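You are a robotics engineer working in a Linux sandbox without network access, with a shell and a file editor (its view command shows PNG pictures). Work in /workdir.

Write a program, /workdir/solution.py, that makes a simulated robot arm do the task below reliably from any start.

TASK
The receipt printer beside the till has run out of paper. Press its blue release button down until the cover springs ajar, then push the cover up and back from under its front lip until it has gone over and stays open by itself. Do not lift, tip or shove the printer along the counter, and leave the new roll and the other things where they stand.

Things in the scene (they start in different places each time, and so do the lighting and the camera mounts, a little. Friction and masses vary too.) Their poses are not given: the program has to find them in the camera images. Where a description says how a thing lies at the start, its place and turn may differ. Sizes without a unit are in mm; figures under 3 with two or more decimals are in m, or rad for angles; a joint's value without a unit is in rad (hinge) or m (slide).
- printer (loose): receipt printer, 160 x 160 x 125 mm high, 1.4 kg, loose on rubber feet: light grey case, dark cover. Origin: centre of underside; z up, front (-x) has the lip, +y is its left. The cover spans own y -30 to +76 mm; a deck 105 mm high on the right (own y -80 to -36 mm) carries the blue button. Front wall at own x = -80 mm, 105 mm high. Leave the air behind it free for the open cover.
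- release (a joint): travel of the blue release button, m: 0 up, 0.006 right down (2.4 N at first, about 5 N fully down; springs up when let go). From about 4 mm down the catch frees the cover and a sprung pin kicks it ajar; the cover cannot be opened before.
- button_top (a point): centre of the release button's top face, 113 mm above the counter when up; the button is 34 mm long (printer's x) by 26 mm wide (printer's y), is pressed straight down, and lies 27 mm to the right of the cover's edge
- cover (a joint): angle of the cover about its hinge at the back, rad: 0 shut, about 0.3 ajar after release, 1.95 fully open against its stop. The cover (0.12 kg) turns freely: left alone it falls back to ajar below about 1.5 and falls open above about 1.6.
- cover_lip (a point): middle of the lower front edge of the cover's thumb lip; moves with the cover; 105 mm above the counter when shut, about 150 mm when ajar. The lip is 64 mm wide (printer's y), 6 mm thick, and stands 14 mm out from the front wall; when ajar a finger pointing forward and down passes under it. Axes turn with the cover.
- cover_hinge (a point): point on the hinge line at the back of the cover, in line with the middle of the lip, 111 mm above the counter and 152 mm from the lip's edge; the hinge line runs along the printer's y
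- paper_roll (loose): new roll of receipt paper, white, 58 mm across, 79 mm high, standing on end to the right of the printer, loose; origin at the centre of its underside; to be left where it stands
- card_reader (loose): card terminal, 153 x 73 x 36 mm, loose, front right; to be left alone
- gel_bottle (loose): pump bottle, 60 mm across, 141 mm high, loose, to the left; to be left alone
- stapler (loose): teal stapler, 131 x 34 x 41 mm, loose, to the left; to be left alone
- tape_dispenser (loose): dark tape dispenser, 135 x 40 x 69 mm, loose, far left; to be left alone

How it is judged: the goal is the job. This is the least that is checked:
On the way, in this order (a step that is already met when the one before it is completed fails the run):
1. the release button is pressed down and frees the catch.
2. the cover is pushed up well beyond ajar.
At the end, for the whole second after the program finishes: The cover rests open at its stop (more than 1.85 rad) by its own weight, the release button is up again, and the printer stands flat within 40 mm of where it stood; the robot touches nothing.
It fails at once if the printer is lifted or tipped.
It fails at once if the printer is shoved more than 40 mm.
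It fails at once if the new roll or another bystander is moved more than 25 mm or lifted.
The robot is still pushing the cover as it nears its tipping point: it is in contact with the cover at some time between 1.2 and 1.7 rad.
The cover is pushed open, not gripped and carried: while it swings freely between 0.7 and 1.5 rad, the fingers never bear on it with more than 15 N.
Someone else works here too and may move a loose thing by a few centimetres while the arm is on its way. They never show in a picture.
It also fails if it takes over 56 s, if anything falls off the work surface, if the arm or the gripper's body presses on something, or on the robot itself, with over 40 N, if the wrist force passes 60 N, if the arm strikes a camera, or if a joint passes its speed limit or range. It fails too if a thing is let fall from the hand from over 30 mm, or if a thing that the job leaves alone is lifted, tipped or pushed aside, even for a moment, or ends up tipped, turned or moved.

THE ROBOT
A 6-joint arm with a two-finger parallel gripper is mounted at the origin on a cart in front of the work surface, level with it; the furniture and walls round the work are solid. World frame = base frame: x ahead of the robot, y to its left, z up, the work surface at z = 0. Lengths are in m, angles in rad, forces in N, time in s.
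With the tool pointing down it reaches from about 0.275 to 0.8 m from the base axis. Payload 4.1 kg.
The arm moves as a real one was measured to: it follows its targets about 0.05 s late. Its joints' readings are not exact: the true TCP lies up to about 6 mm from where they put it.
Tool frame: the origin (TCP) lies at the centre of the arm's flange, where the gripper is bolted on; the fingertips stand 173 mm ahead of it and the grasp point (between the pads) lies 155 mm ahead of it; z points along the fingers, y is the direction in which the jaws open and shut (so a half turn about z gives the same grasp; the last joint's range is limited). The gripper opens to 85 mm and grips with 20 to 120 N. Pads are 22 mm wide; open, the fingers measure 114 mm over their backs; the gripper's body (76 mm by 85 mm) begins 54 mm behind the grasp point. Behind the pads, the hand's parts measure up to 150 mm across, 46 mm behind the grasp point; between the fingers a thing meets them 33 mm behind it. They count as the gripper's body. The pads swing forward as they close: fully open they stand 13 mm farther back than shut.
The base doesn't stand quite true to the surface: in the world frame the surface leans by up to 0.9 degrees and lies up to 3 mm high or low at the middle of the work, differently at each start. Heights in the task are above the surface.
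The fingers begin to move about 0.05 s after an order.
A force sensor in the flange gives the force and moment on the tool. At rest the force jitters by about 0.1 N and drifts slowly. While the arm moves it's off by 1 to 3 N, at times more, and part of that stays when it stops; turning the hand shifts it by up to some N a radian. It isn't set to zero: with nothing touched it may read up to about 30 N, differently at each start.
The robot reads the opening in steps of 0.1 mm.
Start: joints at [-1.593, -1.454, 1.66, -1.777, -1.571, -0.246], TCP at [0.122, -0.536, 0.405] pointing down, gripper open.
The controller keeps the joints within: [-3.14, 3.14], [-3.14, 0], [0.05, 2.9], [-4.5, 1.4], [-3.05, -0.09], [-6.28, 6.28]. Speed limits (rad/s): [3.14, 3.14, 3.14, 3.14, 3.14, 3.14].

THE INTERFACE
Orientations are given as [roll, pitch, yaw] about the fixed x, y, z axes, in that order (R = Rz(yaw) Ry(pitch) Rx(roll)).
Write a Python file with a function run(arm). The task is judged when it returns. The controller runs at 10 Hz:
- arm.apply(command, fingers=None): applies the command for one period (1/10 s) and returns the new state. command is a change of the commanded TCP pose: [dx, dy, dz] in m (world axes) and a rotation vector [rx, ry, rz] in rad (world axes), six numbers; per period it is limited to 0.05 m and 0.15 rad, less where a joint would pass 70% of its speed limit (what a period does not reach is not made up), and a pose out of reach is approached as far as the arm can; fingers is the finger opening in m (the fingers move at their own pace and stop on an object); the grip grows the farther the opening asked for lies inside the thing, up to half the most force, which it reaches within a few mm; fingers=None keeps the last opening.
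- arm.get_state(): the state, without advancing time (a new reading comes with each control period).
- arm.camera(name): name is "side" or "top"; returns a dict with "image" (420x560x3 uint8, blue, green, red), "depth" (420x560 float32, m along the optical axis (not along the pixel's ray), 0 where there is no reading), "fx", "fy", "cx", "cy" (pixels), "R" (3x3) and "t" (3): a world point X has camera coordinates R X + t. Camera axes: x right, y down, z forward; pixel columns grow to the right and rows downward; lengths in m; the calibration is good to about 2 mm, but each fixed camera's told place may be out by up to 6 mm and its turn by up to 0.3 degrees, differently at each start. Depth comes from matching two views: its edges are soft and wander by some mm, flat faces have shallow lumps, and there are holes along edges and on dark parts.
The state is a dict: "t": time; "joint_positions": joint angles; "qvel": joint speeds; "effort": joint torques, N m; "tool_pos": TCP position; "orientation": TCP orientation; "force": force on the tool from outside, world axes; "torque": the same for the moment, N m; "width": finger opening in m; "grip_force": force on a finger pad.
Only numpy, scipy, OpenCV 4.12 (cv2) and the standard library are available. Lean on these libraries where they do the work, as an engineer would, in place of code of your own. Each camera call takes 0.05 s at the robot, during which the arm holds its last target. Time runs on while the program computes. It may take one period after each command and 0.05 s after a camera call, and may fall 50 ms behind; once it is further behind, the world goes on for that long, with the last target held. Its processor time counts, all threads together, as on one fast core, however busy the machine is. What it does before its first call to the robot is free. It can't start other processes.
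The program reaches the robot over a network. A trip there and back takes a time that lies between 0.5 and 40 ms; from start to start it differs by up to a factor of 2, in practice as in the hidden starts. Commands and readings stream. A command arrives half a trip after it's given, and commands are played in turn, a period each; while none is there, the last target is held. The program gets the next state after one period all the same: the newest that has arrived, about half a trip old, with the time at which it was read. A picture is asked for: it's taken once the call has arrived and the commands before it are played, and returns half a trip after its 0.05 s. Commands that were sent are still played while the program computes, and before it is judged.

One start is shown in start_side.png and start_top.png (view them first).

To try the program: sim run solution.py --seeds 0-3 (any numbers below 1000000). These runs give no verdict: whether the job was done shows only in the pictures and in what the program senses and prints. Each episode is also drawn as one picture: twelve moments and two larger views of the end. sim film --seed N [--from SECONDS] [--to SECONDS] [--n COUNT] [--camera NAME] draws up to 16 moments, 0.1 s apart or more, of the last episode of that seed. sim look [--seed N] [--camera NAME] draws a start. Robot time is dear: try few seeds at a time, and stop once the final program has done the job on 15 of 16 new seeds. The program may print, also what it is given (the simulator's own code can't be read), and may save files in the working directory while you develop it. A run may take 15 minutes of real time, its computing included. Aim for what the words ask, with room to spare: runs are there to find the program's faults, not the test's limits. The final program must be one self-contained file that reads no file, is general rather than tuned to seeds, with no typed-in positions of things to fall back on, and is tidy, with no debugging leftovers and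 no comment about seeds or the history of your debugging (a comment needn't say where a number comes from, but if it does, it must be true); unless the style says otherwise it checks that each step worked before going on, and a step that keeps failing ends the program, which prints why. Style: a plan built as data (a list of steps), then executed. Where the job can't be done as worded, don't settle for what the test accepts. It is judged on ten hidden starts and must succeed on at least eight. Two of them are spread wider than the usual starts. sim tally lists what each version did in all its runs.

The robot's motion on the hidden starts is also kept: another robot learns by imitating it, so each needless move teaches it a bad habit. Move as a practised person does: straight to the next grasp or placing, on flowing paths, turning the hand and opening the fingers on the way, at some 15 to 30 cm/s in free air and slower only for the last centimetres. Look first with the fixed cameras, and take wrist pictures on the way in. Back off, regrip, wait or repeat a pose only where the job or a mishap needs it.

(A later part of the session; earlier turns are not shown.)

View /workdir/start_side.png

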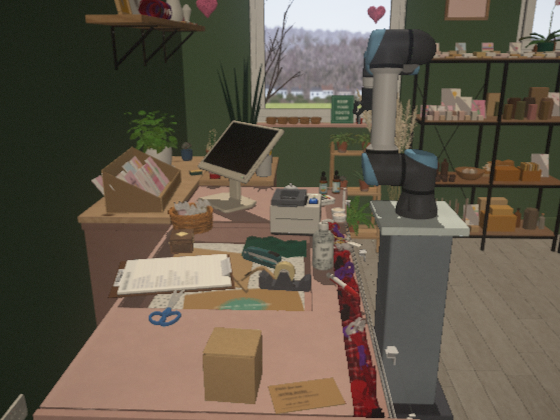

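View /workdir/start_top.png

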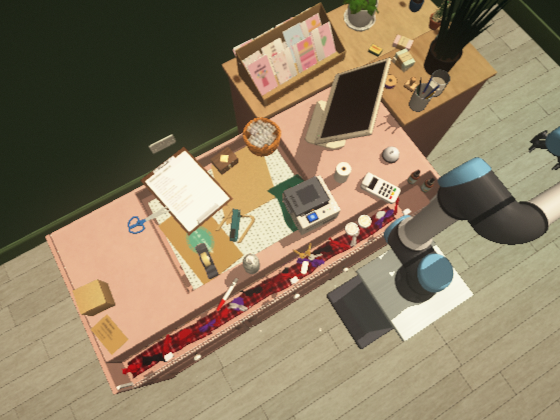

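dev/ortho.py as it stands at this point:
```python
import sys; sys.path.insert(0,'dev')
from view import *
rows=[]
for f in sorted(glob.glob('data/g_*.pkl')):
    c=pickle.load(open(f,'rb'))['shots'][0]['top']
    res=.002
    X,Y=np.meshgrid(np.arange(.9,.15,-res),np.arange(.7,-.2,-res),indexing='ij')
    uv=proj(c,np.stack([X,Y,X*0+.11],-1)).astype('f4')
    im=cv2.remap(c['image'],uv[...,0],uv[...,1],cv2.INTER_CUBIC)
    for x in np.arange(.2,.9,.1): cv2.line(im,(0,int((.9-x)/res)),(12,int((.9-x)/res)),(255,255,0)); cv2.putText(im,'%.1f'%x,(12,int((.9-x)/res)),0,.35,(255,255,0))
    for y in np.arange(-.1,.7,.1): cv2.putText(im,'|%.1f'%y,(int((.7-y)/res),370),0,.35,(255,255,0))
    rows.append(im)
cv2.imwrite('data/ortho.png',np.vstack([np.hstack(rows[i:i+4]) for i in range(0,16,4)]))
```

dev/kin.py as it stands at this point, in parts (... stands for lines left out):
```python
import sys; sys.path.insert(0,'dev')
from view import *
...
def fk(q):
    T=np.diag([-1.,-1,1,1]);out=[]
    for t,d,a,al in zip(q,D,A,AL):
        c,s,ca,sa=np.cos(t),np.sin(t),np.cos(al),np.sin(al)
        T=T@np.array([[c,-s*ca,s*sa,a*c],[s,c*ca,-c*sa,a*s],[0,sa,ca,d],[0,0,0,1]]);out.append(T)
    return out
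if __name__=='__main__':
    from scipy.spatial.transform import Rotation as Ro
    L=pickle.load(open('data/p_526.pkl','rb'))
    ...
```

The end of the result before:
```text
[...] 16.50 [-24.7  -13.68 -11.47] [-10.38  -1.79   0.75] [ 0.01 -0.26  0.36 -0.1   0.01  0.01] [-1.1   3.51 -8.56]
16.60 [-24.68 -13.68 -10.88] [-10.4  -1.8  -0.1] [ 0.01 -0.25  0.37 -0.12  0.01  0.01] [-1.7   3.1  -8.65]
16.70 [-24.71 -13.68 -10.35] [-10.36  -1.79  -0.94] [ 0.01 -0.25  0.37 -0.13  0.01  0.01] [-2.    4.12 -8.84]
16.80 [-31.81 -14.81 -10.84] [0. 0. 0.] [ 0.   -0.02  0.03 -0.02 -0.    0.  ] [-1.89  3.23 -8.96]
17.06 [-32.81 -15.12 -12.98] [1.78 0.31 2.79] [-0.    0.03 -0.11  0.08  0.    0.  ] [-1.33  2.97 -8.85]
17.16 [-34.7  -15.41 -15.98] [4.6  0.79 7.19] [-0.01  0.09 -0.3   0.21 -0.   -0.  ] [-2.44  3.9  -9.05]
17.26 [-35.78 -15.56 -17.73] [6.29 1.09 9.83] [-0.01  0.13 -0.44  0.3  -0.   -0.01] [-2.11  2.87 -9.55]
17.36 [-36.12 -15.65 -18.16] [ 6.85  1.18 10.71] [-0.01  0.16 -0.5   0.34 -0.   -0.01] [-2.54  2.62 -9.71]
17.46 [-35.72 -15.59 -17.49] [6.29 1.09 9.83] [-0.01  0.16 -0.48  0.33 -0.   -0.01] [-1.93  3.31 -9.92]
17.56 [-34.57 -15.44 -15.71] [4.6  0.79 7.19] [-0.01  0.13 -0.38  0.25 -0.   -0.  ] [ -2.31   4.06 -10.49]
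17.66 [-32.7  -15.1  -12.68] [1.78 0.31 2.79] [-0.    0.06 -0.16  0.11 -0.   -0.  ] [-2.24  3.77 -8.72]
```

```bash
cd /workdir; cat > solution.py <<'E'
"""Open the receipt printer: press its release button, then push the cover over.

The shut fingers serve as one fingertip. The printer is found by fitting a box model to
the depth pictures of both fixed cameras. Before each contact the arm's wrist is located
in the same pictures, which takes out the errors of the camera mounts and joint readings.
The hand's tilt and its routes are chosen for reach and for clearance from the scene.

The job is the list PLAN at the end of the file; run() executes it.
"""
from collections import Counter
from itertools import product
from typing import Callable, NamedTuple

import cv2
import numpy as np
from scipy.interpolate import BSpline
from scipy.optimize import least_squares
from scipy.spatial import cKDTree
from scipy.spatial.transform import Rotation

UP = np.array([0.0, 0.0, 1.0])
CAMERAS = ("top", "side")
PERIOD = 0.1
LAST_START = 48.0       # no step is begun later than this, s
MAX_FAILURES = 3        # per step

# Printer, in its own frame. Boxes are (low corner, high corner, edge rounding).
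CASE = ((-0.080, -0.080, -0.050), (0.080, 0.080, 0.105), 0.006)
COVER = ((-0.138, -0.053, -0.006), (0.004, 0.053, 0.014), 0.006)    # from the hinge, shut
BUTTON = np.array([-0.026, -0.057, 0.113])
BUTTON_TRAVEL = 0.006
HINGE = np.array([0.058, 0.023, 0.111])
LIP_RADIUS = 0.152
LIP_DROOP = 0.04        # the shut lip's edge lies this far below the hinge, rad
SHUT, AJAR, PAST_TIPPING, OPEN = 0.0, 0.3, 1.76, 1.95

# Arm and hand.
SHOULDER = np.array([0.0, 0.0, 0.163])
UPPER_ARM, FOREARM, WRIST_OFFSET, WRIST_LINK = 0.425, 0.392, 0.134, 0.100
WRIST_RADIUS = 0.038
TIP_LENGTH = 0.173
TIP_HALF_WIDTH = 0.011
EASY_SPAN = (0.22, 0.785)       # shoulder to wrist: neither folded tight nor stretched
MAX_SPAN = 0.812
# Spheres round the shut hand: (sideways along the jaws, back from the fingertips, radius).
HAND = np.array(
    [(0.0, 0.014, 0.016), (0.0, 0.032, 0.016), (0.0, 0.092, 0.036), (0.0, 0.115, 0.043)]
    + [(side * y, back, radius) for side in (-1, 1)
       for y, back, radius in ((0.014, 0.055, 0.020), (0.034, 0.070, 0.017), (0.049, 0.088, 0.016))]
    + [(0.0, back, 0.041) for back in np.arange(0.145, 0.30, 0.03)])

# Motion.
FREE_SPEED, PUSH_SPEED, NEAR_SPEED = 0.29, 0.17, 0.12
ACCELERATION = 0.6
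TURN_LENGTH = 0.21      # a radian of turn takes as long as this much travel, m
HOVER = 0.032           # fingertips above the button for the last look
TOUCH_FORCE, PRESS_FORCE, BUMP_FORCE = 1.8, 7.5, 15.0


class StepFailed(Exception):
    """A step did not have the effect it was meant to have."""


def norm(vectors):
    return np.sqrt(np.einsum("...i,...i", vectors, vectors))


def unit(vectors):
    return vectors / norm(vectors)[..., None]


# ---------------------------------------------------------------------------- models

def box_distance(points, box):
    """Signed distance from points to a box with rounded edges."""
    low, high, rounding = np.array(box[0]), np.array(box[1]), box[2]
    excess = np.abs(points - (low + high) / 2) - (high - low) / 2 + rounding
    deepest = np.maximum(np.maximum(excess[:, 0], excess[:, 1]), excess[:, 2])
    return norm(np.maximum(excess, 0)) + np.minimum(deepest, 0) - rounding


def cylinder_distance(points, origin, axis, start, end, rounding=0.01):
    """Signed distance from points to one of the wrist's cylinders."""
    along = (points - origin) @ axis
    radial = norm(points - origin - along[:, None] * axis) - WRIST_RADIUS + rounding
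    axial = np.maximum(start - along, along - end) + rounding
    outside = np.hypot(np.maximum(radial, 0), np.maximum(axial, 0))
    return outside + np.minimum(np.maximum(radial, axial), 0) - rounding


class Printer(NamedTuple):
    """The printer's pose in the world and the angle of its cover."""
    x: float
    y: float
    z: float
    yaw: float
    cover: float

    @property
    def origin(self):
        return np.array(self[:3])

    @property
    def axes(self):
        return cv2.Rodrigues(self.yaw * UP)[0]

    def to_world(self, points):
        return np.asarray(points) @ self.axes.T + self.origin

    def to_own(self, points):
        return (points - self.origin) @ self.axes

    def cover_distance(self, points):
        swing = cv2.Rodrigues(np.array([0.0, self.cover, 0.0]))[0]
        return box_distance((self.to_own(points) - HINGE) @ swing, COVER)

    def case_distance(self, points):
        return box_distance(self.to_own(points), CASE)

    def distance(self, points):
        return np.minimum(self.case_distance(points), self.cover_distance(points))


class Posture:
    """Where the arm's links lie for a series of fingertip positions and hand turns."""

    def __init__(self, tips, turns):
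        self.tips = np.atleast_2d(tips)
        axes = turns.as_matrix().reshape(-1, 3, 3)
        self.jaws, self.pointing = axes[:, :, 1], axes[:, :, 2]
        self.wrist3 = self.tips - (TIP_LENGTH + WRIST_LINK) * self.pointing
        x, y, _ = self.wrist3.T
        pan = np.arctan2(y, x) - np.arcsin(np.minimum(WRIST_OFFSET / np.hypot(x, y), 1))
        self.left = np.column_stack([-np.sin(pan), np.cos(pan), np.zeros_like(pan)])
        self.outward = unit(np.cross(self.pointing, self.left))
        self.wrist2 = self.wrist3 - WRIST_LINK * self.outward
        self.wrist1 = self.wrist2 - WRIST_OFFSET * self.left
        self.span = norm(self.wrist1 - SHOULDER)
        along = (self.span ** 2 + UPPER_ARM ** 2 - FOREARM ** 2) / (2 * self.span)
        across = np.sqrt(np.maximum(UPPER_ARM ** 2 - along ** 2, 0))
        chord = unit(self.wrist1 - SHOULDER)
        self.elbow = SHOULDER + along[:, None] * chord + across[:, None] * np.cross(chord, self.left)

    def spheres(self):
        """Centres (pose, sphere, xyz) and radii of spheres round the hand, wrist and forearm."""
        hand = [self.tips + y * self.jaws - back * self.pointing for y, back, _ in HAND]
        links = [start + share * (end - start)
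                 for start, end, count in ((self.wrist2, self.wrist3, 2), (self.wrist1, self.wrist2, 3),
                                           (self.elbow, self.wrist1, 7))
                 for share in np.arange(count) / count]
        return np.stack(hand + links, axis=1), np.r_[HAND[:, 2], np.full(len(links), 0.055)]

    def distance(self, points):
        """Rough distance from points to the arm in its first pose."""
        centres, radii = self.spheres()
        gaps, nearest = cKDTree(centres[0]).query(points)
        return gaps - radii[nearest]

    def wrist_distance(self, points):
        """Signed distance from points to the wrist and the gripper's neck in the first pose."""
        return np.minimum.reduce([
            cylinder_distance(points, self.wrist3[0], self.pointing[0], -0.056, 0.160),
            cylinder_distance(points, self.wrist2[0], self.outward[0], -0.054, WRIST_LINK),
            cylinder_distance(points, self.wrist1[0], self.left[0], -0.052, WRIST_OFFSET)])


# ------------------------------------------------------------------------ perception

def unproject(shot, mask):
    """World points of the masked pixels that have a depth reading."""
    rows, cols = np.nonzero(mask & (shot["depth"] > 0))
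    depth = shot["depth"][rows, cols]
    seen = np.column_stack([(cols - shot["cx"]) / shot["fx"] * depth,
                            (rows - shot["cy"]) / shot["fy"] * depth, depth])
    return (seen - shot["t"]) @ shot["R"]


def points_near(shot, centre, radius):
    """World points of a picture that lie within a ball."""
    x, y, depth = shot["R"] @ centre + shot["t"]
    pixel = (int(x / depth * shot["fx"] + shot["cx"]), int(y / depth * shot["fy"] + shot["cy"]))
    disc = cv2.circle(np.zeros(shot["depth"].shape, np.uint8), pixel,
                      int(1.1 * radius / depth * shot["fx"]), 1, cv2.FILLED)
    points = unproject(shot, (disc > 0) & (np.abs(shot["depth"] - depth) < radius))
    return points[norm(points - centre) < radius]


def thinned(points, count):
    return points[::max(1, len(points) // count)]


def robust_fit(residuals, start, scale, x_scale=1.0):
    return least_squares(residuals, start, loss="soft_l1", f_scale=scale, x_scale=x_scale,
                         ftol=1e-3, max_nfev=12).x


def printer_points(shots, offsets, printer, posture):
    """Points from all cameras round the printer, without the counter and the arm."""
    centre = printer.origin + 0.11 * UP
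    points = np.vstack([points_near(shots[name], centre + offsets[name], 0.22) - offsets[name]
                        for name in CAMERAS])
    points = points[points[:, 2] > printer.z + 0.025]
    return points[posture.distance(points) > 0.008]


def fit_printer(printer, points, free, gate, count):
    """Refine the named fields of the printer on the points within a gate of its surface."""
    near = thinned(points[np.abs(printer.distance(points)) < gate], count)
    if len(near) < 50:
        raise StepFailed("too little of the printer is in view")

    def changed(change):
        return printer._replace(**{name: getattr(printer, name) + d for name, d in zip(free, change)})

    scales = [0.2 if name in ("yaw", "cover") else 0.02 for name in free]
    return changed(robust_fit(lambda change: changed(change).distance(near),
                              np.zeros(len(free)), gate / 5, scales))


def track_printer(printer, points):
    """Follow the printer from a pose that may be some centimetres out."""
    for gate in (0.06, 0.03):
        printer = fit_printer(printer, points, ("x", "y", "yaw"), gate, 600)
    printer = fit_printer(printer, points, ("x", "y", "z", "yaw"), 0.015, 1200)
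    clear_of_case = thinned(points[printer.case_distance(points) > 0.008], 600)
    printer = max((printer._replace(cover=angle) for angle in np.arange(SHUT, OPEN + 0.01, 0.075)),
                  key=lambda guess: np.sum(np.abs(guess.cover_distance(clear_of_case)) < 0.006))
    if printer.cover == SHUT:
        return fit_printer(printer, points, ("x", "y", "z", "yaw"), 0.010, 2500)
    return fit_printer(printer, points, Printer._fields, 0.010, 2500)


def detect_printer(shot):
    """Rough pose of the shut printer: a blue patch at button height with a case round it."""
    blue = cv2.inRange(cv2.cvtColor(shot["image"], cv2.COLOR_BGR2HSV), (98, 100, 50), (125, 255, 255))
    _, labels, stats, _ = cv2.connectedComponentsWithStats(blue)
    areas = stats[:, cv2.CC_STAT_AREA]
    best, most = None, 700
    for label in np.flatnonzero((areas > 12) & (areas < 200)):
        patch = unproject(shot, labels == label)
        if len(patch) < 6 or abs(np.median(patch[:, 2]) - BUTTON[2]) > 0.03:
            continue
        button = np.median(patch, axis=0)
        points = points_near(shot, button, 0.19)
        points = points[np.abs(points[:, 2] - button[2]) < 0.03][::3]
        for yaw in np.arange(-np.pi, np.pi, 0.1):
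            guess = Printer(*(button - cv2.Rodrigues(yaw * UP)[0] @ BUTTON), yaw, SHUT)
            support = 3 * np.sum(np.abs(guess.distance(points)) < 0.006)
            if support > most:
                best, most = guess, support
    if best is None:
        raise StepFailed("no printer with a blue button is in view")
    return best


def camera_offset(shot, posture, offset):
    """How far a camera sees the wrist from where the joint readings put it."""
    points = points_near(shot, (posture.wrist3[0] + posture.wrist2[0]) / 2, 0.19)
    for gate, count in ((0.025, 400), (0.008, 1200)):
        near = thinned(points[np.abs(posture.wrist_distance(points - offset)) < gate], count) - offset
        if len(near) < 150:
            break
        offset = offset + robust_fit(lambda d: np.r_[posture.wrist_distance(near - d), d],
                                     np.zeros(3), 0.003, 0.01)
    return offset


def obstacle_points(shot, printer, posture):
    """Whatever stands tall over the counter, other than the printer and the arm."""
    solid = cv2.morphologyEx(shot["depth"], cv2.MORPH_GRADIENT, np.ones((2, 2))) < 0.03
    solid[1::2] = solid[:, 1::2] = False
    points = unproject(shot, solid)
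    x, y, z = points.T
    points = points[(x > 0.25) & (np.hypot(x, y) < 1.1) & (z > printer.z + 0.06) & (z < 0.8)]
    return points[(printer.distance(points) > 0.025) & (posture.distance(points) > 0.04)]


# -------------------------------------------------------------------------- planning

class Path(NamedTuple):
    """Fingertip positions and hand turns, densely sampled."""
    tips: np.ndarray
    turns: Rotation


def curve(points, start_turn, end_turn, turning=(0.0, 1.0), samples=120):
    """A smooth path guided by points; the hand turns over the given share of its length."""
    degree = min(3, len(points) - 1)
    knots = np.r_[np.zeros(degree), np.linspace(0, 1, len(points) - degree + 1), np.ones(degree)]
    tips = BSpline(knots, np.array(points), degree)(np.linspace(0, 1, samples))
    length = np.r_[0, np.cumsum(norm(np.diff(tips, axis=0)) + 1e-9)]
    share = np.interp(length / length[-1], turning, (0, 1))
    share = (share + share ** 2 * (3 - 2 * share)) / 2
    turn = (end_turn * start_turn.inv()).as_rotvec()
    return Path(tips, Rotation.from_rotvec(share[:, None] * turn) * start_turn)


def timed(path, speed):
    """Resample a path at the control period, from rest to rest, slowing down in bends."""
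    steps = np.diff(path.tips, axis=0)
    turned = (path.turns[1:] * path.turns[:-1].inv()).magnitude()
    elbow_bent = 2 * norm(np.diff(Posture(*path).elbow, axis=0)) / UPPER_ARM
    lengths = np.maximum.reduce([norm(steps), TURN_LENGTH * turned, TURN_LENGTH * elbow_bent]) + 1e-9
    along = np.r_[0, np.cumsum(lengths)]
    bend = norm(np.diff(steps / lengths[:, None], axis=0)) / lengths[1:]
    squared = np.r_[0, np.minimum(speed ** 2, ACCELERATION / (bend + 1e-9)), 0]
    gain = 2 * ACCELERATION * along
    squared = np.minimum.accumulate(squared - gain) + gain
    squared = np.minimum.accumulate((squared + gain)[::-1])[::-1] - gain
    speeds = np.sqrt(np.maximum(squared, 0))
    times = np.r_[0, np.cumsum(2 * lengths / (speeds[1:] + speeds[:-1]))]
    ticks = np.linspace(0, times[-1], int(np.ceil(times[-1] / PERIOD)) + 1)[1:]
    index = np.interp(ticks, times, np.arange(len(times)))
    before = np.minimum(index.astype(int), len(steps) - 1)
    share = (index - before)[:, None]
    turns = (path.turns[before + 1] * path.turns[before].inv()).as_rotvec()
    return Path(path.tips[before] + share * steps[before],
                Rotation.from_rotvec(share * turns) * path.turns[before])


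def choose(options, obstacles, margin):
    """The best of (choice, cost, path) options once clearance and reach are counted in."""
    posture = Posture(np.vstack([path.tips for _, _, path in options]),
                      Rotation.concatenate([path.turns for _, _, path in options]))
    centres, radii = posture.spheres()
    gaps = obstacles.query(centres, distance_upper_bound=margin + radii.max())[0] - radii
    gaps = gaps.min(axis=1).reshape(len(options), -1)
    spans = posture.span.reshape(len(options), -1)
    crowding = np.maximum(1 - gaps / margin, 0) ** 2
    strain = np.abs(spans - np.clip(spans, *EASY_SPAN)).max(axis=1) / 0.015
    costs = [cost for _, cost, _ in options] + 3 * (crowding.max(axis=1) + crowding.mean(axis=1)) + strain ** 2
    possible = (gaps.min(axis=1) > -0.01) & (spans.max(axis=1) < MAX_SPAN)
    if not possible.any():
        raise StepFailed("there is no way that is both clear and within reach")
    return options[np.argmin(np.where(possible, costs, np.inf))][0]


def hand_turn(printer, tilt, lean, jaws, near):
    """The hand pointing down, swung by tilt to the printer's back and by lean to its left.

    jaws is 0 with the jaws along the printer's y and a quarter turn with them along its x.
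    Of the two equal grasps, the one nearer to the turn `near` is returned.
    """
    swing = Rotation.from_euler("ZYX", [printer.yaw, -tilt, lean])
    return min((swing * Rotation.from_euler("xz", [np.pi, jaws + flip]) for flip in (0, np.pi)),
               key=lambda turn: (turn * near.inv()).magnitude())


def touch_point(printer, turn):
    """Where the fingertips are when their lowest part meets the button, a little off the cover."""
    sides = turn.as_matrix()[:, :2]
    lowest = -sides @ np.clip(sides[2] / 0.2, -1, 1) * TIP_HALF_WIDTH
    return printer.to_world(BUTTON - [0.0, 0.002, 0.0]) - lowest


def choose_press(printer, turn_now, obstacles):
    """The hand's turn for the press: upright, narrow side to the cover, unless hemmed in."""
    options = []
    for tilt, lean in product(np.radians([0, -12, 12, -22, 22]), np.radians([0, -8, 10])):
        turn = hand_turn(printer, tilt, lean, np.pi / 2, turn_now)
        tips = touch_point(printer, turn) + np.outer([HOVER, -BUTTON_TRAVEL], UP)
        cost = 2 * np.hypot(tilt, 2 * lean) + (turn * turn_now.inv()).magnitude()
        options.append((turn, cost, Path(tips, Rotation.concatenate([turn, turn]))))
    return choose(options, obstacles, margin=0.025)


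def choose_route(start, start_turn, goal, goal_turn, obstacles):
    """A path that comes down on the goal, bowed up or towards the base only as needed."""
    options = []
    for lift, pull in product((0.0, 0.06, 0.14), repeat=2):
        via = 0.35 * start + 0.65 * goal
        via[:2] -= pull * unit(via[:2])
        via[2] = max(start[2], goal[2] + 0.05) + lift
        points = [start, via, goal + (0.06 + lift / 2) * UP, goal]
        options.append((points, 4 * np.hypot(lift, pull), curve(points, start_turn, goal_turn, (0, 0.9), 24)))
    return curve(choose(options, obstacles, margin=0.06), start_turn, goal_turn, (0, 0.9))


def lip_point(printer, tilt, angle, depth, gap=0.0):
    """Fingertip position `depth` past the lip's edge and `gap` short of touching it.

    The lip rides on the fingers' leading face until the cover is as steep as they are;
    from there on the fingertips bear on the cover's underside.
    """
    slope = angle - LIP_DROOP
    inward = np.array([np.cos(slope), 0.0, -np.sin(slope)])
    pointing = np.array([np.sin(tilt), 0.0, -np.cos(tilt)])
    leading = np.array([np.cos(tilt), 0.0, np.sin(tilt)])
    past = pointing if slope + tilt < np.pi / 2 else inward
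    return printer.to_world(HINGE - LIP_RADIUS * inward + depth * past - (TIP_HALF_WIDTH + gap) * leading)


def before_lip(printer, tilt):
    return lip_point(printer, tilt, printer.cover, depth=-0.008, gap=0.013)


def swing_points(printer, tilt, start):
    """Guide points to the front of the lip; from the button they lead round the cover's corner."""
    goal = before_lip(printer, tilt)
    own_start, own_goal = printer.to_own(start), printer.to_own(goal)
    height = own_goal[2] + 0.018
    if own_start[2] > own_goal[2] - 0.02:
        via = [(own_goal[0] - 0.015, own_goal[1], max(height, own_start[2]))]
    else:
        via = [(own_start[0], own_start[1], height - 0.01),
               (own_goal[0] + 0.005, own_start[1] - 0.005, height + 0.005),
               (own_goal[0] - 0.008, own_goal[1] - 0.015, height)]
    return [start, *printer.to_world(via), goal]


def push_points(printer, tilt):
    """Guide points in under the lip and along its arc.

    The fingers draw out a little as they go, so that friction lifts the lip and cannot jam it.
    """
    dive = [lip_point(printer, tilt, printer.cover, depth, gap) for depth, gap in ((0.010, 0.012), (0.022, 0.007))]
    angles = np.linspace(min(printer.cover + 0.03, PAST_TIPPING - 0.2), PAST_TIPPING, 13)
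    depths = np.interp(angles, (AJAR, 0.9), (0.022, 0.016))
    return dive + [lip_point(printer, tilt, angle, depth) for angle, depth in zip(angles, depths)]


def choose_push(printer, start, start_turn, obstacles):
    """Tilt and turn of the hand for the push: well tilted, as far as reach and room allow."""
    options = []
    middle = Rotation.from_euler("xz", [np.pi, -np.pi / 4])
    for tilt in np.radians([35, 30, 25, 20, 15, 10]):
        swing, push = swing_points(printer, tilt, start), push_points(printer, tilt)[1::3]
        for lean in np.radians([0, -15, 15]):
            turn = hand_turn(printer, tilt, lean, 0.0, Rotation.concatenate([start_turn] * 3 + [middle]).mean())
            there = curve(swing, start_turn, turn, (0.12, 1.0), 10)
            path = Path(np.vstack([there.tips[2:], push]), Rotation.concatenate([there.turns[2:]] + [turn] * len(push)))
            options.append(((tilt, turn), 0.25 / np.sin(tilt + AJAR) ** 2 + abs(lean), path))
    return choose(options, obstacles, margin=0.03)


# ------------------------------------------------------------------------- the robot

class Robot:
    """The arm with its commanded pose, and what is known of the scene."""

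    def __init__(self, arm):
        self.arm = arm
        self.offsets = {name: np.zeros(3) for name in CAMERAS}
        self.scenery = {}
        self.printer = None
        self.tilt = None
        self.pressed_with = 0.0
        self.read_pose()

    def read_pose(self):
        """Take the resting arm's pose as the commanded one, and its force reading as zero."""
        self.state = self.arm.get_state()
        self.turn = Rotation.from_euler("xyz", self.state["orientation"])
        self.tip = self.state["tool_pos"] + self.turn.apply(TIP_LENGTH * UP)
        self.resting_force = np.array(self.state["force"])

    def command(self, tip, turn):
        """Head for a fingertip pose for one period, fingers shut; returns the force felt."""
        shift = tip - self.tip + self.turn.apply(TIP_LENGTH * UP) - turn.apply(TIP_LENGTH * UP)
        self.state = self.arm.apply(np.r_[shift, (turn * self.turn.inv()).as_rotvec()], fingers=0.0)
        self.tip, self.turn = tip, turn
        return self.state["force"] - self.resting_force

    def follow(self, path, speed, bump_force=BUMP_FORCE):
        """Run along a path; after a bump, go back the last few centimetres and fail."""
        trail = [(self.tip, self.turn)]
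        for pose in zip(*timed(path, speed)):
            if norm(self.command(*pose)) > bump_force:
                for earlier in trail[:-5:-1]:
                    self.command(*earlier)
                raise StepFailed("the hand bumped into something")
            trail.append(pose)

    def pictures(self):
        shots = {name: self.arm.camera(name) for name in CAMERAS}
        self.read_pose()
        return shots, Posture(self.tip, self.turn)

    def look(self, cover):
        """Locate the printer relative to the hand; `cover` is the angle expected."""
        shots, posture = self.pictures()
        self.offsets = {name: camera_offset(shots[name], posture, self.offsets[name]) for name in CAMERAS}
        self.printer = track_printer(self.printer._replace(cover=cover),
                                     printer_points(shots, self.offsets, self.printer, posture))

    def obstacles(self):
        return cKDTree(np.vstack([self.scenery[name] - self.offsets[name] for name in CAMERAS]))


# ------------------------------------------------------------------- steps and checks

def survey(robot):
    shots, posture = robot.pictures()
    rough = detect_printer(shots["top"])
    robot.printer = track_printer(rough, printer_points(shots, robot.offsets, rough, posture))
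    robot.scenery = {name: obstacle_points(shots[name], robot.printer, posture) for name in CAMERAS}


def printer_on_counter(robot):
    return abs(robot.printer.z) < 0.025


def reach_over_button(robot):
    obstacles = robot.obstacles()
    turn = choose_press(robot.printer, robot.turn, obstacles)
    goal = touch_point(robot.printer, turn) + HOVER * UP
    robot.follow(choose_route(robot.tip, robot.turn, goal, turn, obstacles), FREE_SPEED)
    robot.look(robot.printer.cover)


def hand_over_printer(robot):
    gap = robot.tip - robot.printer.to_world(BUTTON)
    return printer_on_counter(robot) and norm(gap[:2]) < 0.1 and gap[2] > 0.012


def press_button(robot):
    """Come down on the button and feel it down to its stop."""
    turn = choose_press(robot.printer, robot.turn, robot.obstacles())
    touch = touch_point(robot.printer, turn)
    above = np.r_[touch[:2], robot.tip[2]]
    points = [robot.tip, (robot.tip + above) / 2, above, touch + 0.015 * UP, touch + 0.004 * UP]
    robot.follow(curve(points, robot.turn, turn, (0.0, 0.8)), NEAR_SPEED, bump_force=PRESS_FORCE)
    force = 0.0
    while force < PRESS_FORCE and robot.tip[2] > touch[2] - BUTTON_TRAVEL - 0.010:
        step = 0.002 if force < TOUCH_FORCE else 0.0012
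        force = robot.command(robot.tip - step * UP, turn)[2]
    robot.pressed_with = force


def button_bottomed(robot):
    return robot.pressed_with >= PRESS_FORCE


def reach_lip(robot):
    printer = robot.printer._replace(cover=max(robot.printer.cover, AJAR))
    robot.tilt, turn = choose_push(printer, robot.tip, robot.turn, robot.obstacles())
    path = curve(swing_points(printer, robot.tilt, robot.tip), robot.turn, turn, (0.12, 1.0))
    robot.follow(path, FREE_SPEED, bump_force=BUMP_FORCE + robot.pressed_with)
    robot.pressed_with = 0.0
    robot.look(printer.cover)


def cover_released(robot):
    return robot.printer.cover > AJAR / 2


def push_cover(robot):
    """Slip under the lip, push it along its arc past the tipping point, and draw back."""
    printer, turn = robot.printer, robot.turn
    ready = before_lip(printer, robot.tilt)
    if norm(ready - robot.tip) > 0.015:
        raise StepFailed("the lip is no longer in front of the fingers")
    robot.follow(curve([robot.tip, *push_points(printer, robot.tilt)], turn, turn, samples=240), PUSH_SPEED)
    robot.follow(curve([robot.tip, robot.tip - turn.apply(0.045 * UP)], turn, turn), PUSH_SPEED)
    robot.look(OPEN)


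def cover_open(robot):
    return robot.printer.cover > 1.8


class Step(NamedTuple):
    name: str
    action: Callable
    check: Callable
    complaint: str      # what is wrong if the check fails
    redo_from: str      # the step to go on from after a failure


PLAN = [
    Step("survey", survey, printer_on_counter,
         "the printer found does not stand on the counter", redo_from="survey"),
    Step("reach over button", reach_over_button, hand_over_printer,
         "the hand is not over the button", redo_from="reach over button"),
    Step("press button", press_button, button_bottomed,
         "the button's stop was not felt", redo_from="reach over button"),
    Step("reach lip", reach_lip, cover_released,
         "the cover is still shut", redo_from="reach over button"),
    Step("push cover", push_cover, cover_open,
         "the cover did not stay open", redo_from="reach lip"),
]


def run(arm):
    robot = Robot(arm)
    names = [step.name for step in PLAN]
    failures = Counter()
    index = 0
    while index < len(PLAN):
        step = PLAN[index]
        if robot.state["t"] > LAST_START:
            print(f"Stopped: no time is left for '{step.name}'.")
            return
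        try:
            step.action(robot)
            if not step.check(robot):
                raise StepFailed(step.complaint)
            index += 1
        except StepFailed as reason:
            failures[step.name] += 1
            print(f"'{step.name}' failed: {reason}.")
            if failures[step.name] == MAX_FAILURES:
                print(f"Stopped: '{step.name}' failed {MAX_FAILURES} times.")
                return
            index = names.index(step.redo_from)
    print(f"Done: the cover rests open at {robot.printer.cover:.2f} rad.")
E
cat > dev/off1.py <<'E'
import sys,time,glob,pickle; sys.path.insert(0,'.')
from solution import *
np.set_printoptions(precision=1,suppress=True,linewidth=170)
K=np.array([1e3,1e3,1e3,57.3,100])
def post(s):
    t=Rotation.from_euler('xyz',s['orientation']); return Posture(s['tool_pos']+t.apply(TIP_LENGTH*UP),t)
Z={n:np.zeros(3) for n in CAMERAS}
if __name__=='__main__':
  for f in sorted(glob.glob('data/g_*.pkl')):
    d=pickle.load(open(f,'rb')); S=d['shots'][0]; p=post(d['state'])
    t0=time.process_time(); r=detect_printer(S['top']); t1=time.process_time(); pr=track_printer(r,printer_points(S,Z,r,p)); t2=time.process_time()
    ob=[obstacle_points(S[n],pr,p) for n in CAMERAS]; t3=time.process_time()
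    print(np.array(pr)*K,(np.array(r)-pr)*K,[len(o) for o in ob],np.array([t1-t0,t2-t1,t3-t2])*1e3)
  L=pickle.load(open('data/p_526.pkl','rb')); pr=detect_printer(L['shots'][0]['top']); off=dict(Z)
  for S,c in zip(L['shots'][1:],[0,0,.3,.3,.3,.3,1.95,1.95]):
    p=post(S['state']); t0=time.process_time()
    off={n:camera_offset(S[n],p,off[n]) for n in CAMERAS}; t1=time.process_time()
    pr=track_printer(pr._replace(cover=c),printer_points(S,off,pr,p)); t2=time.process_time()
    print(S['tag'],off['top']*1e3,off['side']*1e3,np.array(pr)*K,pr.to_own(p.tips[0])*1e3,np.array([t1-t0,t2-t1])*1e3)
E
OMP_NUM_THREADS=1 OPENBLAS_NUM_THREADS=1 python3 dev/off1.py
```

```text
[575.  178.    5.1  12.1   0. ] [-2.4  3.  -5.   2.7  0. ] [2080, 842] [44.2 35.3 10.7]
[ 503.4  306.9   -1.8 -115.6    0. ] [ 1.3  9.6 -4.2 -1.4  0. ] [2010, 1080] [39.3 44.4 15.3]
[ 514.3  253.6    1.  -137.     0. ] [ 4.3  1.4 -5.6  2.9  0. ] [2170, 1189] [54.1 42.3 11.9]
[ 532.2  311.3    0.9 -169.9    0. ] [-1.8  1.3 -2.8  1.3  0. ] [2090, 913] [39.5 44.1 14.8]
[464.8 264.5  -4.4 -98.8   0. ] [-4.3  8.3 -4.  -1.   0. ] [1998, 999] [34.6 41.1 11. ]
[ 547.9  234.4   -1.3 -106.     0. ] [-4.7  0.1 -1.7  0.5  0. ] [2138, 988] [53.1 45.  11.2]
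[469.5 291.7  13.1  10.9   0. ] [-1.2 -1.5 -2.8 -1.8  0. ] [2037, 931] [38.  42.1 11.6]
[517.2 258.1  -2.1  74.6   0. ] [-2.6  4.  -6.  -2.5  0. ] [1893, 1228] [34.3 34.7 11. ]
[ 525.3  341.3    4.1 -108.7    0. ] [-0.8  5.6 -3.3 -2.6  0. ] [2101, 820] [35.8 38.2 11.4]
[568.5 274.4  -1.9 -76.2   0. ] [-3.1  1.1 -3.7 -0.7  0. ] [1956, 1271] [34.7 33.3 11.7]
[451.4 190.7  -0.6  -5.7   0. ] [-5.5 -3.6 -2.  -2.4  0. ] [2235, 1121] [38.  43.3 11.8]
[510.  223.8   5.1 112.1   0. ] [-1.9  6.2 -6.5 -5.6  0. ] [2208, 1150] [37.7 36.6 11.9]
[544.8 139.9  -8.7  46.    0. ] [-0.5 -1.7 -8.4 -2.6  0. ] [1742, 1137] [34.  41.5 11.5]
[ 465.6  294.3    2.5 -170.7    0. ] [ 3.5  2.4 -5.7  2.2  0. ] [2072, 1040] [21.4 40.  12. ]
[468.7 131.3   3.  162.6   0. ] [-2.4  0.4 -0.1  6.9  0. ] [2255, 1124] [34.5 38.3 11.6]
[462.1 335.2  -3.   73.7   0. ] [ 0.2  3.5 -4.9 -1.5  0. ] [2146, 1151] [35.3 42.4 11.7]
high [ 5.  -2.4  1.7] [-0.8 -4.1 -8.6] [ 526.2  313.8    1.8 -169.2    0. ] [-29.3 -57.4 215.3] [30.3 37.2]
hover [5.1 0.1 1. ] [ 1.3 -3.6 -6.5] [ 525.3  313.3    1.3 -170.1    0. ] [-26.7 -57.9 136.5] [27.6 35.6]
pressed [5.8 0.  0.7] [ 1.  -3.  -6.8] [ 524.7  311.6    0.3 -169.7   33.2] [-28.2 -59.  108.2] [29.2 42.9]
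up [ 4.4 -0.8  0.1] [-0.6 -3.6 -9.5] [ 527.8  313.7    2.3 -169.2   25.1] [-25.2 -57.3 189.5] [30.6 43.7]
front [ 4.1 -3.6  0.7] [  1.2  -3.6 -10.1] [ 514.6  303.7    2.9 -175.7   25.7] [-93.6  16.6 110.5] [34.1 45.1]
lip [ 4.5 -3.6  0.4] [  2.4  -3.3 -12.8] [ 512.8  303.5    3.7 -176.7   27.5] [-74.1  17.4 112.4] [31.2 43.4]
end [ 3.6 -1.1  1.4] [-1.  -5.4 -6.7] [ 510.6  303.5    1.7 -175.7  197. ] [ 76.9  33.4 222.9] [32.2 47.6]
open [ 3.8 -3.2  0.2] [ 1.3 -4.1 -9.8] [ 513.   303.2    3.5 -176.1  196.9] [ 46.4  30.1 271.4] [29.5 77.3]
```

```bash
cd /workdir; cat > dev/off2.py <<'E'
import sys; sys.path.insert(0,'dev')
from off1 import *
d=pickle.load(open(sorted(glob.glob('data/g_*.pkl'))[3],'rb')); S=d['shots'][0]; p=post(d['state'])
r=detect_printer(S['top']); pr=track_printer(r,printer_points(S,Z,r,p))
ob=np.vstack([obstacle_points(S[n],pr,p) for n in CAMERAS]); ob=ob[(ob[:,2]>.11)&(ob[:,1]<.12)]
tree=cKDTree(ob)
t0=Rotation.from_euler('xyz',d['state']['orientation']); tip0=p.tips[0]
def clear(path):
    P=Posture(*path); c,r=P.spheres(); return (tree.query(c)[0]-r).min()*1e3,P.span.min(),P.span.max()
def pclear(path,pr,cov):
    c,r=Posture(*path).spheres(); q=pr._replace(cover=cov); dd=q.cover_distance(c.reshape(-1,3)).reshape(c.shape[:2])-r
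    own=q.to_own(c.reshape(-1,3))-HINGE; lip=box_distance(own@cv2.Rodrigues(np.array([0,cov,0.]))[0],((-.152,-.032,-.006),(-.13,.032,0),0)).reshape(c.shape[:2])-r
    return min(dd.min(),lip.min())*1e3
rng=np.random.default_rng(int(sys.argv[1])); bad=0
for i in range(int(sys.argv[2])):
    pr=Printer(rng.uniform(.42,.61),rng.uniform(.11,.38),0,rng.uniform(-np.pi,np.pi),0)
    if pr.distance(ob).min()<.015: continue
    try:
        a=time.process_time(); turn=choose_press(pr,t0,tree); goal=touch_point(pr,turn)+HOVER*UP
        route=choose_route(tip0,t0,goal,turn,tree); T=timed(route,FREE_SPEED); b=time.process_time()
        low=goal-(HOVER+.006)*UP; aj=pr._replace(cover=.28)
        tilt,t2=choose_push(aj,low,turn,tree); sw=curve(swing_points(aj,tilt,low),turn,t2,(.12,1)); T2=timed(sw,FREE_SPEED); c=time.process_time()
        pu=curve([sw.tips[-1],*push_points(aj,tilt)],t2,t2,samples=240); T3=timed(pu,PUSH_SPEED)
        z=pr.axes.T@turn.apply(UP); z2=pr.axes.T@t2.apply(UP)
        print((np.array(pr)*K)[[0,1,3]],'press',np.degrees(z[:2]),'tilt %.0f lean %.0f'%(np.degrees(tilt),np.degrees(z2[1])),'| route %.0f %.2f %.2f'%clear(route),'swing %.0f %.2f %.3f'%clear(sw),'own %.0f %.0f'%(pclear(sw,pr,.3),pclear(sw,pr,.36)),'push %.0f %.2f %.3f'%clear(pu),'| n',len(T.tips),len(T2.tips),len(T3.tips),'ms %.0f %.0f'%((b-a)*1e3,(c-b)*1e3))
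    except StepFailed as e: print((np.array(pr)*K)[[0,1,3]],'FAIL',e)
for t in (T,T2,T3): print(norm(np.diff(t.tips,axis=0))*1e3, (t.turns[1:]*t.turns[:-1].inv()).magnitude().max())
print(pr.to_own(T2.tips)*1e3); print(pr.to_own(T3.tips)*1e3)
E
export OMP_NUM_THREADS=1 OPENBLAS_NUM_THREADS=1; python3 dev/off2.py 0 70
cat > dev/off3.py <<'E'
import sys; sys.path.insert(0,'dev')
from off1 import *
rng=np.random.default_rng(0)
def test(S,p,off,pr):
    out=[]
    for i in range(12):
        a=rng.uniform(0,7); g=pr._replace(x=pr.x+.05*np.cos(a),y=pr.y+.05*np.sin(a),yaw=pr.yaw+rng.uniform(-.3,.3))
        e=(np.array(track_printer(g,printer_points(S,off,g,p)))-pr)*K; out.append(max(abs(e)))
    return np.array(out)
for f in sorted(glob.glob('data/g_*.pkl')):
    d=pickle.load(open(f,'rb')); S=d['shots'][0]; p=post(d['state'])
    r=detect_printer(S['top']); pr=track_printer(r,printer_points(S,Z,r,p)); print(test(S,p,Z,pr))
L=pickle.load(open('data/p_526.pkl','rb')); pr=detect_printer(L['shots'][0]['top']); off=dict(Z)
for S,c in zip(L['shots'][1:],[0,0,.3,.3,.3,.3,1.95,1.95]):
    p=post(S['state']); off={n:camera_offset(S[n],p,off[n]) for n in CAMERAS}
    pr=track_printer(pr._replace(cover=c),printer_points(S,off,pr,p)); print(S['tag'],test(S,p,off,pr))
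E
python3 dev/off3.py
```

```text
[ 541.   182.8 -165.3] press [ 0. -0.] tilt 30 lean 0 | route 61 0.41 0.55 swing 132 0.53 0.771 own 10 9 push 122 0.65 0.770 | n 37 19 20 ms 10 16
[423.1 329.6 148.6] press [ 0. -0.] tilt 35 lean -0 | route 122 0.38 0.55 swing 111 0.53 0.619 own 9 9 push 100 0.56 0.617 | n 39 19 19 ms 8 14
[535.3 307.   15.7] press [-0.  0.] tilt 35 lean -0 | route 74 0.41 0.55 swing 137 0.30 0.517 own 9 9 push 211 0.30 0.503 | n 36 19 20 ms 9 12
[ 597.7  330.3 -179. ] press [ 0. -0.] tilt 20 lean -15 | route 61 0.41 0.67 swing 132 0.66 0.781 own 11 9 push 131 0.66 0.779 | n 42 18 20 ms 6 11
[582.9 119.1  82.7] FAIL there is no way that is both clear and within reach
[453.4 343.1  14.9] press [-0.  0.] tilt 35 lean -0 | route 130 0.38 0.55 swing 187 0.28 0.467 own 9 9 push 264 0.28 0.467 | n 36 19 20 ms 8 14
[ 476.9  224.1 -169.8] press [ 0. -0.] tilt 35 lean 0 | route 103 0.39 0.55 swing 148 0.50 0.741 own 9 9 push 135 0.62 0.741 | n 37 19 20 ms 9 15
[443.6 291.1  53. ] press [-0.  0.] tilt 35 lean 0 | route 116 0.39 0.55 swing 149 0.23 0.473 own 11 9 push 214 0.22 0.417 | n 35 19 21 ms 9 14
[536.9 213.6 179. ] press [ 0. -0.] tilt 35 lean 0 | route 56 0.41 0.57 swing 107 0.56 0.780 own 9 9 push 107 0.66 0.779 | n 38 19 20 ms 9 16
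[606.4 295.1  54.2] press [-0.  0.] tilt 35 lean 0 | route 61 0.44 0.63 swing 80 0.36 0.613 own 11 9 push 113 0.36 0.545 | n 39 19 20 ms 10 16
[ 550.8  215.  -131.4] press [ 0. -0.] tilt 30 lean -0 | route 99 0.40 0.55 swing 159 0.52 0.775 own 11 9 push 154 0.66 0.775 | n 37 19 20 ms 9 14
[557.1 251.8 -68.3] press [-0.  0.] tilt 35 lean -0 | route 90 0.39 0.55 swing 153 0.49 0.629 own 9 9 push 185 0.61 0.628 | n 36 19 19 ms 9 14
[512.3 350.2 156.3] press [ 0. -0.] tilt 35 lean 0 | route 86 0.40 0.63 swing 140 0.61 0.731 own 9 9 push 138 0.65 0.730 | n 41 19 19 ms 9 14
[488.  264.3 -64.1] press [-0.  0.] tilt 35 lean -0 | route 134 0.37 0.55 swing 187 0.44 0.581 own 9 9 push 210 0.56 0.579 | n 35 19 19 ms 8 14
[532.9 201.2 -39. ] press [-0.  0.] tilt 35 lean -0 | route 70 0.40 0.55 swing 124 0.44 0.459 own 9 9 push 165 0.43 0.515 | n 33 19 19 ms 10 14
[589.2 171.3  44.4] press [-0.  0.] tilt 35 lean -0 | route 45 0.44 0.57 swing 32 0.31 0.557 own 9 9 push 74 0.31 0.491 | n 35 19 20 ms 12 17
[436.  334.8 103.4] press [ 0. -0.] tilt 35 lean 0 | route 105 0.39 0.55 swing 115 0.43 0.534 own 9 9 push 111 0.42 0.483 | n 38 19 19 ms 9 14
[ 465.5  346.7 -158.9] press [ 0. -0.] tilt 30 lean 0 | route 146 0.37 0.57 swing 228 0.55 0.771 own 10 9 push 228 0.65 0.770 | n 41 19 20 ms 8 14
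[483.9 150.6 -17.9] press [-0.  0.] tilt 35 lean -0 | route 70 0.40 0.55 swing 111 0.28 0.405 own 9 9 push 147 0.27 0.427 | n 31 19 20 ms 9 14
[ 571.3  172.3 -161.3] press [ 0. -0.] tilt 25 lean 0 | route 46 0.42 0.57 swing 125 0.55 0.776 own 11 9 push 125 0.65 0.774 | n 37 18 20 ms 10 16
[ 496.9  163.6 -147.3] press [ 0. -0.] tilt 35 lean 0 | route 100 0.40 0.55 swing 140 0.47 0.743 own 9 9 push 123 0.62 0.742 | n 35 19 20 ms 9 15
[530.3 190.6  61.9] press [-0.  0.] tilt 35 lean 0 | route 57 0.44 0.55 swing 40 0.33 0.526 own 11 9 push 81 0.32 0.458 | n 35 19 19 ms 11 17
[457.9 364.4 -48.6] press [-0.  0.] tilt 35 lean -0 | route 163 0.36 0.55 swing 245 0.46 0.582 own 9 9 push 319 0.56 0.584 | n 38 19 19 ms 8 14
[440.  279.9 153.8] press [ 0. -0.] tilt 35 lean 0 | route 105 0.39 0.55 swing 108 0.52 0.643 own 9 9 push 92 0.57 0.641 | n 38 19 19 ms 9 15
[503.7 367.7  -0. ] press [-0.  0.] tilt 35 lean -0 | route 113 0.39 0.55 swing 194 0.38 0.508 own 9 9 push 282 0.38 0.531 | n 38 19 19 ms 9 14
[500.8 277.5 178.2] press [ 0. -0.] tilt 35 lean 0 | route 92 0.40 0.57 swing 143 0.56 0.761 own 9 9 push 143 0.65 0.760 | n 39 19 20 ms 9 15
[600.3 234.2  92.8] press [-0.  0.] tilt 30 lean 0 | route 60 0.44 0.64 swing 30 0.53 0.644 own 11 9 push 30 0.52 0.580 | n 39 19 20 ms 11 18
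[514.5 252.9 102.9] press [ 0. -0.] tilt 35 lean 0 | route 58 0.40 0.57 swing 34 0.50 0.563 own 9 9 push 34 0.48 0.525 | n 37 19 19 ms 10 17
[498.8 308.3  76. ] press [-0.  0.] tilt 35 lean 0 | route 83 0.41 0.56 swing 107 0.35 0.550 own 11 9 push 129 0.35 0.480 | n 37 19 19 ms 9 15
[597.1 141.   82.5] press [-0.  0.] tilt 10 lean -15 | route 31 0.48 0.61 swing -3 0.43 0.597 own 11 9 push 6 0.42 0.526 | n 37 18 20 ms 12 19
[ 596.2  371.3 -174.7] press [ 0. -0.] tilt 15 lean -15 | route 75 0.41 0.69 swing 159 0.68 0.781 own 11 9 push 157 0.66 0.779 | n 43 18 20 ms 9 14
[584.1 374.9 164.6] press [ 0. -0.] tilt 35 lean -15 | route 65 0.41 0.69 swing 109 0.68 0.782 own 8 8 push 109 0.68 0.782 | n 43 18 20 ms 9 15
[448.3 372.6 140.4] press [ 0. -0.] tilt 35 lean 0 | route 114 0.38 0.59 swing 114 0.57 0.618 own 9 9 push 106 0.58 0.616 | n 41 19 19 ms 9 14
[576.3 239.6 -96.4] press [ 0. -0.] tilt 35 lean -0 | route 100 0.40 0.55 swing 158 0.52 0.743 own 11 9 push 161 0.67 0.743 | n 37 19 19 ms 6 10
[572.4 359.4 -84.2] press [ 0. -0.] tilt 35 lean -0 | route 133 0.39 0.58 swing 231 0.57 0.781 own 11 9 push 271 0.71 0.781 | n 40 20 19 ms 8 14
[522.4 229.5 155.2] press [ 0. -0.] tilt 35 lean 0 | route 47 0.41 0.58 swing 74 0.56 0.717 own 9 9 push 68 0.63 0.715 | n 38 19 19 ms 9 17
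[427.7 307.6  41.2] press [-0.  0.] tilt 30 lean -0 | route 132 0.38 0.55 swing 168 0.23 0.455 own 10 9 push 242 0.23 0.439 | n 35 19 22 ms 9 14
[ 425.4  304.2 -174.3] press [ 0. -0.] tilt 35 lean 0 | route 145 0.37 0.55 swing 191 0.51 0.717 own 9 9 push 186 0.61 0.716 | n 39 19 19 ms 8 14
[564.  248.4 154.5] press [ 0. -0.] tilt 35 lean 0 | route 53 0.41 0.62 swing 97 0.61 0.756 own 9 9 push 90 0.66 0.755 | n 39 19 19 ms 9 16
[ 432.6  337.2 -156. ] press [ 0. -0.] tilt 35 lean 0 | route 163 0.37 0.55 swing 237 0.52 0.763 own 9 9 push 237 0.64 0.762 | n 40 19 20 ms 9 14
[485.4 226.2 167.8] press [ 0. -0.] tilt 35 lean 0 | route 77 0.40 0.55 swing 94 0.52 0.713 own 9 9 push 88 0.61 0.713 | n 37 19 19 ms 9 16
[526.8 179.9 -93. ] press [ 0. -0.] tilt 35 lean -0 | route 111 0.39 0.55 swing 140 0.45 0.657 own 11 9 push 116 0.59 0.657 | n 34 19 19 ms 9 14
[ 588.7  171.  -135.2] press [ 0. -0.] tilt 25 lean 0 | route 63 0.42 0.56 swing 122 0.54 0.775 own 11 9 push 108 0.66 0.774 | n 37 18 20 ms 10 14
[474.8 268.3  19.5] press [-0.  0.] tilt 35 lean -0 | route 97 0.39 0.55 swing 138 0.23 0.456 own 9 9 push 209 0.23 0.437 | n 34 19 21 ms 9 14
[573.8 261.3 -76.2] press [-0.  0.] tilt 35 lean -0 | route 86 0.40 0.55 swing 161 0.51 0.680 own 9 9 push 187 0.64 0.679 | n 37 19 19 ms 9 14
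[498.5 330.9  45.5] press [-0.  0.] tilt 35 lean 0 | route 98 0.40 0.55 swing 149 0.26 0.525 own 11 9 push 207 0.26 0.475 | n 37 19 21 ms 9 14
[602.2 209.7  18.9] press [-0.  0.] tilt 35 lean -0 | route 54 0.40 0.56 swing 64 0.30 0.549 own 9 9 push 127 0.30 0.513 | n 35 19 20 ms 11 15
[ 532.8  339.  -127.6] press [ 0. -0.] tilt 20 lean -0 | route 138 0.38 0.59 swing 245 0.57 0.780 own 11 9 push 263 0.66 0.780 | n 41 18 20 ms 8 13
[ 497.2  355.7 -164.5] press [ 0. -0.] tilt 25 lean 0 | route 127 0.38 0.60 swing 216 0.59 0.775 own 11 9 push 216 0.66 0.773 | n 41 18 20 ms 8 14
[576.3 222.2 118.7] press [ 0. -0.] tilt 30 lean 0 | route 63 0.48 0.63 swing 34 0.61 0.628 own 10 9 push 33 0.60 0.623 | n 39 19 20 ms 11 19
[ 421.9  208.6 -151.7] press [ 0. -0.] tilt 35 lean 0 | route 149 0.37 0.55 swing 185 0.44 0.697 own 9 9 push 173 0.58 0.696 | n 36 19 20 ms 8 14
[544.  183.9  73. ] press [-0.  0.] tilt 25 lean 0 | route 47 0.45 0.56 swing 25 0.41 0.552 own 11 9 push 46 0.40 0.516 | n 35 18 20 ms 11 18
[599.3 144.2 131.3] press [ 0. -0.] tilt 35 lean 15 | route 54 0.47 0.63 swing 17 0.61 0.765 own 10 9 push 11 0.70 0.763 | n 38 20 19 ms 12 21
[431.3 212.8 -25.3] press [-0.  0.] tilt 35 lean -0 | route 132 0.37 0.55 swing 192 0.33 0.381 own 9 9 push 213 0.32 0.427 | n 32 19 19 ms 9 14
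[512.9 373.6  99.3] press [-0.  0.] tilt 35 lean 0 | route 95 0.40 0.62 swing 70 0.48 0.621 own 11 9 push 63 0.47 0.547 | n 40 19 19 ms 9 15
[478.7 182.9 130.7] press [ 0. -0.] tilt 20 lean 0 | route 61 0.40 0.55 swing 30 0.51 0.566 own 11 9 push 29 0.53 0.555 | n 35 18 20 ms 10 18
[587.4 247.9 -56.1] press [-0.  0.] tilt 35 lean -0 | route 62 0.41 0.55 swing 133 0.51 0.589 own 9 9 push 190 0.58 0.607 | n 36 19 19 ms 10 14
[ 609.   195.3 -114.2] press [0. 0.] tilt 30 lean -0 | route 66 0.42 0.56 swing 131 0.55 0.781 own 11 9 push 119 0.69 0.781 | n 37 19 20 ms 9 14
[587.2 329.3  60.4] press [-0.  0.] tilt 35 lean 0 | route 46 0.43 0.63 swing 86 0.37 0.615 own 11 9 push 114 0.37 0.546 | n 39 19 20 ms 10 15
[602.1 359.9  89.4] press [-0.  0.] tilt 35 lean 0 | route 47 0.43 0.68 swing 37 0.51 0.675 own 11 9 push 27 0.51 0.598 | n 41 19 19 ms 9 14
[ 583.5  176.7 -129.2] press [ 0. -0.] tilt 30 lean -0 | route 70 0.41 0.55 swing 126 0.53 0.782 own 11 9 push 110 0.67 0.782 | n 36 19 20 ms 9 14
[ 547.3  302.9 -119.9] press [ 0. -0.] tilt 25 lean -0 | route 128 0.39 0.57 swing 215 0.55 0.783 own 11 9 push 227 0.67 0.783 | n 39 18 20 ms 8 12
[495.2 355.8  22.1] press [-0.  0.] tilt 35 lean -0 | route 108 0.39 0.55 swing 178 0.29 0.511 own 9 9 push 250 0.29 0.496 | n 37 19 20 ms 9 14
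[529.9 162.4   9.4] press [-0.  0.] tilt 35 lean -0 | route 50 0.41 0.55 swing 79 0.23 0.466 own 9 9 push 149 0.23 0.443 | n 32 19 21 ms 10 14
[519.5 134.  173.5] press [ 0. -0.] tilt 35 lean 0 | route 56 0.40 0.55 swing 46 0.52 0.743 own 9 9 push 30 0.63 0.743 | n 35 19 20 ms 10 19
[528.6 111.7  98.2] FAIL there is no way that is both clear and within reach
[605.9 269.3 -64.9] press [-0.  0.] tilt 35 lean -0 | route 63 0.41 0.55 swing 151 0.53 0.657 own 9 9 push 202 0.64 0.657 | n 37 19 19 ms 9 14
[ 455.6  291.6 -109.8] press [ 0. -0.] tilt 35 lean -0 | route 179 0.37 0.55 swing 235 0.47 0.728 own 11 9 push 246 0.62 0.728 | n 38 19 19 ms 8 13
[529.8 272.6 166.5] press [ 0. -0.] tilt 35 lean 0 | route 65 0.41 0.60 swing 118 0.58 0.760 own 9 9 push 118 0.66 0.759 | n 39 19 19 ms 9 15
[433.7 245.   87.9] press [-0.  0.] tilt 35 lean 0 | route 100 0.40 0.55 swing 79 0.36 0.493 own 11 9 push 89 0.35 0.431 | n 35 19 19 ms 9 15
[ 6.3 13.7 20.4 25.9 28.5 28.5 28.5 28.5 28.5 28.5 28.5 28.5 28.5 28.5 28.5 28.5 28.5 28.5 28.5 28.5 28.5 28.5 28.5 28.5 28.5 28.5 28.5 28.5 28.5 26.1 20.3 14.4  8.6
  2.9] 0.06040966030415824
[ 8.5 10.5  8.5 10.1 11.1 11.8 11.  10.4 10.1 10.  10.2 10.5 11.3 11.3 10.1  8.6  6.3  2.4] 0.13459682720889557
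[ 8.9 11.6  6.7  7.5 13.5 16.9 16.9 16.9 16.9 16.9 16.9 16.9 16.9 16.9 16.9 14.8  8.9  3. ] 0.0
[[ -26.1  -59.   109.9]
 [ -27.2  -59.1  118.3]
 [ -30.7  -59.1  128.2]
 [ -35.4  -59.1  135.3]
 [ -42.6  -58.8  142.3]
 [ -52.1  -57.9  148.1]
 [ -62.9  -56.1  152.4]
 [ -73.2  -53.4  155.1]
 [ -82.8  -49.7  156.9]
 [ -91.5  -44.7  157.9]
 [ -99.1  -38.2  158.6]
 [-105.5  -30.2  158.7]
 [-110.7  -21.1  158.2]
 [-114.5  -10.6  156.7]
 [-116.7    0.2  153.9]
 [-117.1    9.6  150.1]
 [-116.1   16.9  145.7]
 [-114.6   21.5  141.6]
 [-113.9   23.   139.9]]
[[-112.    23.   137.6]
 [-106.2   23.   130.8]
 [ -97.4   23.   123.3]
 [ -90.7   23.   122.3]
 [ -85.7   23.   127.9]
 [ -81.    23.   140.5]
 [ -75.1   23.   156.4]
 [ -67.5   23.   171.5]
 [ -58.4   23.   185.8]
 [ -47.8   23.   199. ]
 [ -35.5   23.   210.7]
 [ -21.7   23.   220.5]
 [  -6.7   23.   228.4]
 [   9.1   23.   234.4]
 [  25.6   23.   238.3]
 [  42.5   23.   240.1]
 [  57.3   23.   240. ]
 [  66.2   23.   239.4]
 [  69.2   23.   239.2]]
[0.1 0.2 0.2 0.1 0.2 0.1 0.1 0.2 0.2 0.2 0.2 0.1]
[0. 0. 0. 0. 0. 0. 0. 0. 0. 0. 0. 0.]
[0.2 0.1 0.2 0.1 0.2 0.1 0.1 0.2 0.2 0.1 0.2 0.1]
[1.2 0.2 0.3 1.3 1.3 0.2 0.6 1.3 1.2 1.2 1.3 1.3]
[0.1 0.1 0.1 0.1 0.1 0.1 0.1 0.1 0.1 0.1 0.1 0.1]
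[0.6 0.1 0.3 0.4 0.1 0.5 0.4 0.3 0.5 0.5 0.  0.1]
[0.6 0.6 0.6 0.6 0.6 0.6 0.6 0.6 0.6 0.6 0.6 0.6]
[ 0.4  0.4  0.4 12.5 12.7  0.4 12.5  0.4 12.5  0.4 12.5  0.4]
[0. 0. 0. 0. 0. 0. 0. 0. 0. 0. 0. 0.]
[0.1 0.1 0.1 0.1 0.1 0.1 0.1 0.1 0.1 0.1 0.1 0.1]
[0.1 0.2 0.2 0.1 0.1 0.1 0.1 0.1 0.1 0.1 0.2 0.2]
[0.1 0.1 0.1 0.  0.  0.1 0.1 0.1 0.1 0.1 0.1 0.2]
[0.3 0.3 0.4 0.3 0.4 0.3 0.3 0.3 0.3 0.3 0.3 0.4]
[0.1 0.1 0.2 0.2 0.1 0.2 0.1 0.2 0.1 0.2 0.1 0.2]
[0.1 0.  0.1 0.1 0.  0.  0.1 0.  0.1 0.  0.1 0. ]
[0.1 0.1 0.2 0.1 0.2 0.1 0.1 0.1 0.2 0.1 0.1 0.2]
high [0.1 0.1 0.1 0.1 0.1 0.1 0.1 0.1 0.1 0.1 0.1 0.1]
hover [0. 0. 0. 0. 0. 0. 0. 0. 0. 0. 0. 0.]
pressed [0.1 0.1 0.1 2.1 0.1 0.1 0.1 0.1 0.1 2.1 0.1 0.1]
up [0.1 0.1 0.1 0.1 0.1 0.1 0.1 0.1 0.1 0.1 0.1 0.1]
front [0.4 0.4 0.4 0.4 0.4 0.4 0.4 0.4 0.4 0.4 0.4 0.4]
lip [0.1 0.1 0.1 0.1 0.1 0.1 0.  0.1 0.1 0.1 0.1 0.1]
end [1.1 1.3 1.6 1.1 1.2 0.8 1.2 1.1 1.1 1.2 1.1 1. ]
open [5.3 5.4 2.2 0.2 5.4 7.9 7.8 7.8 6.2 0.8 8.3 5.5]
```

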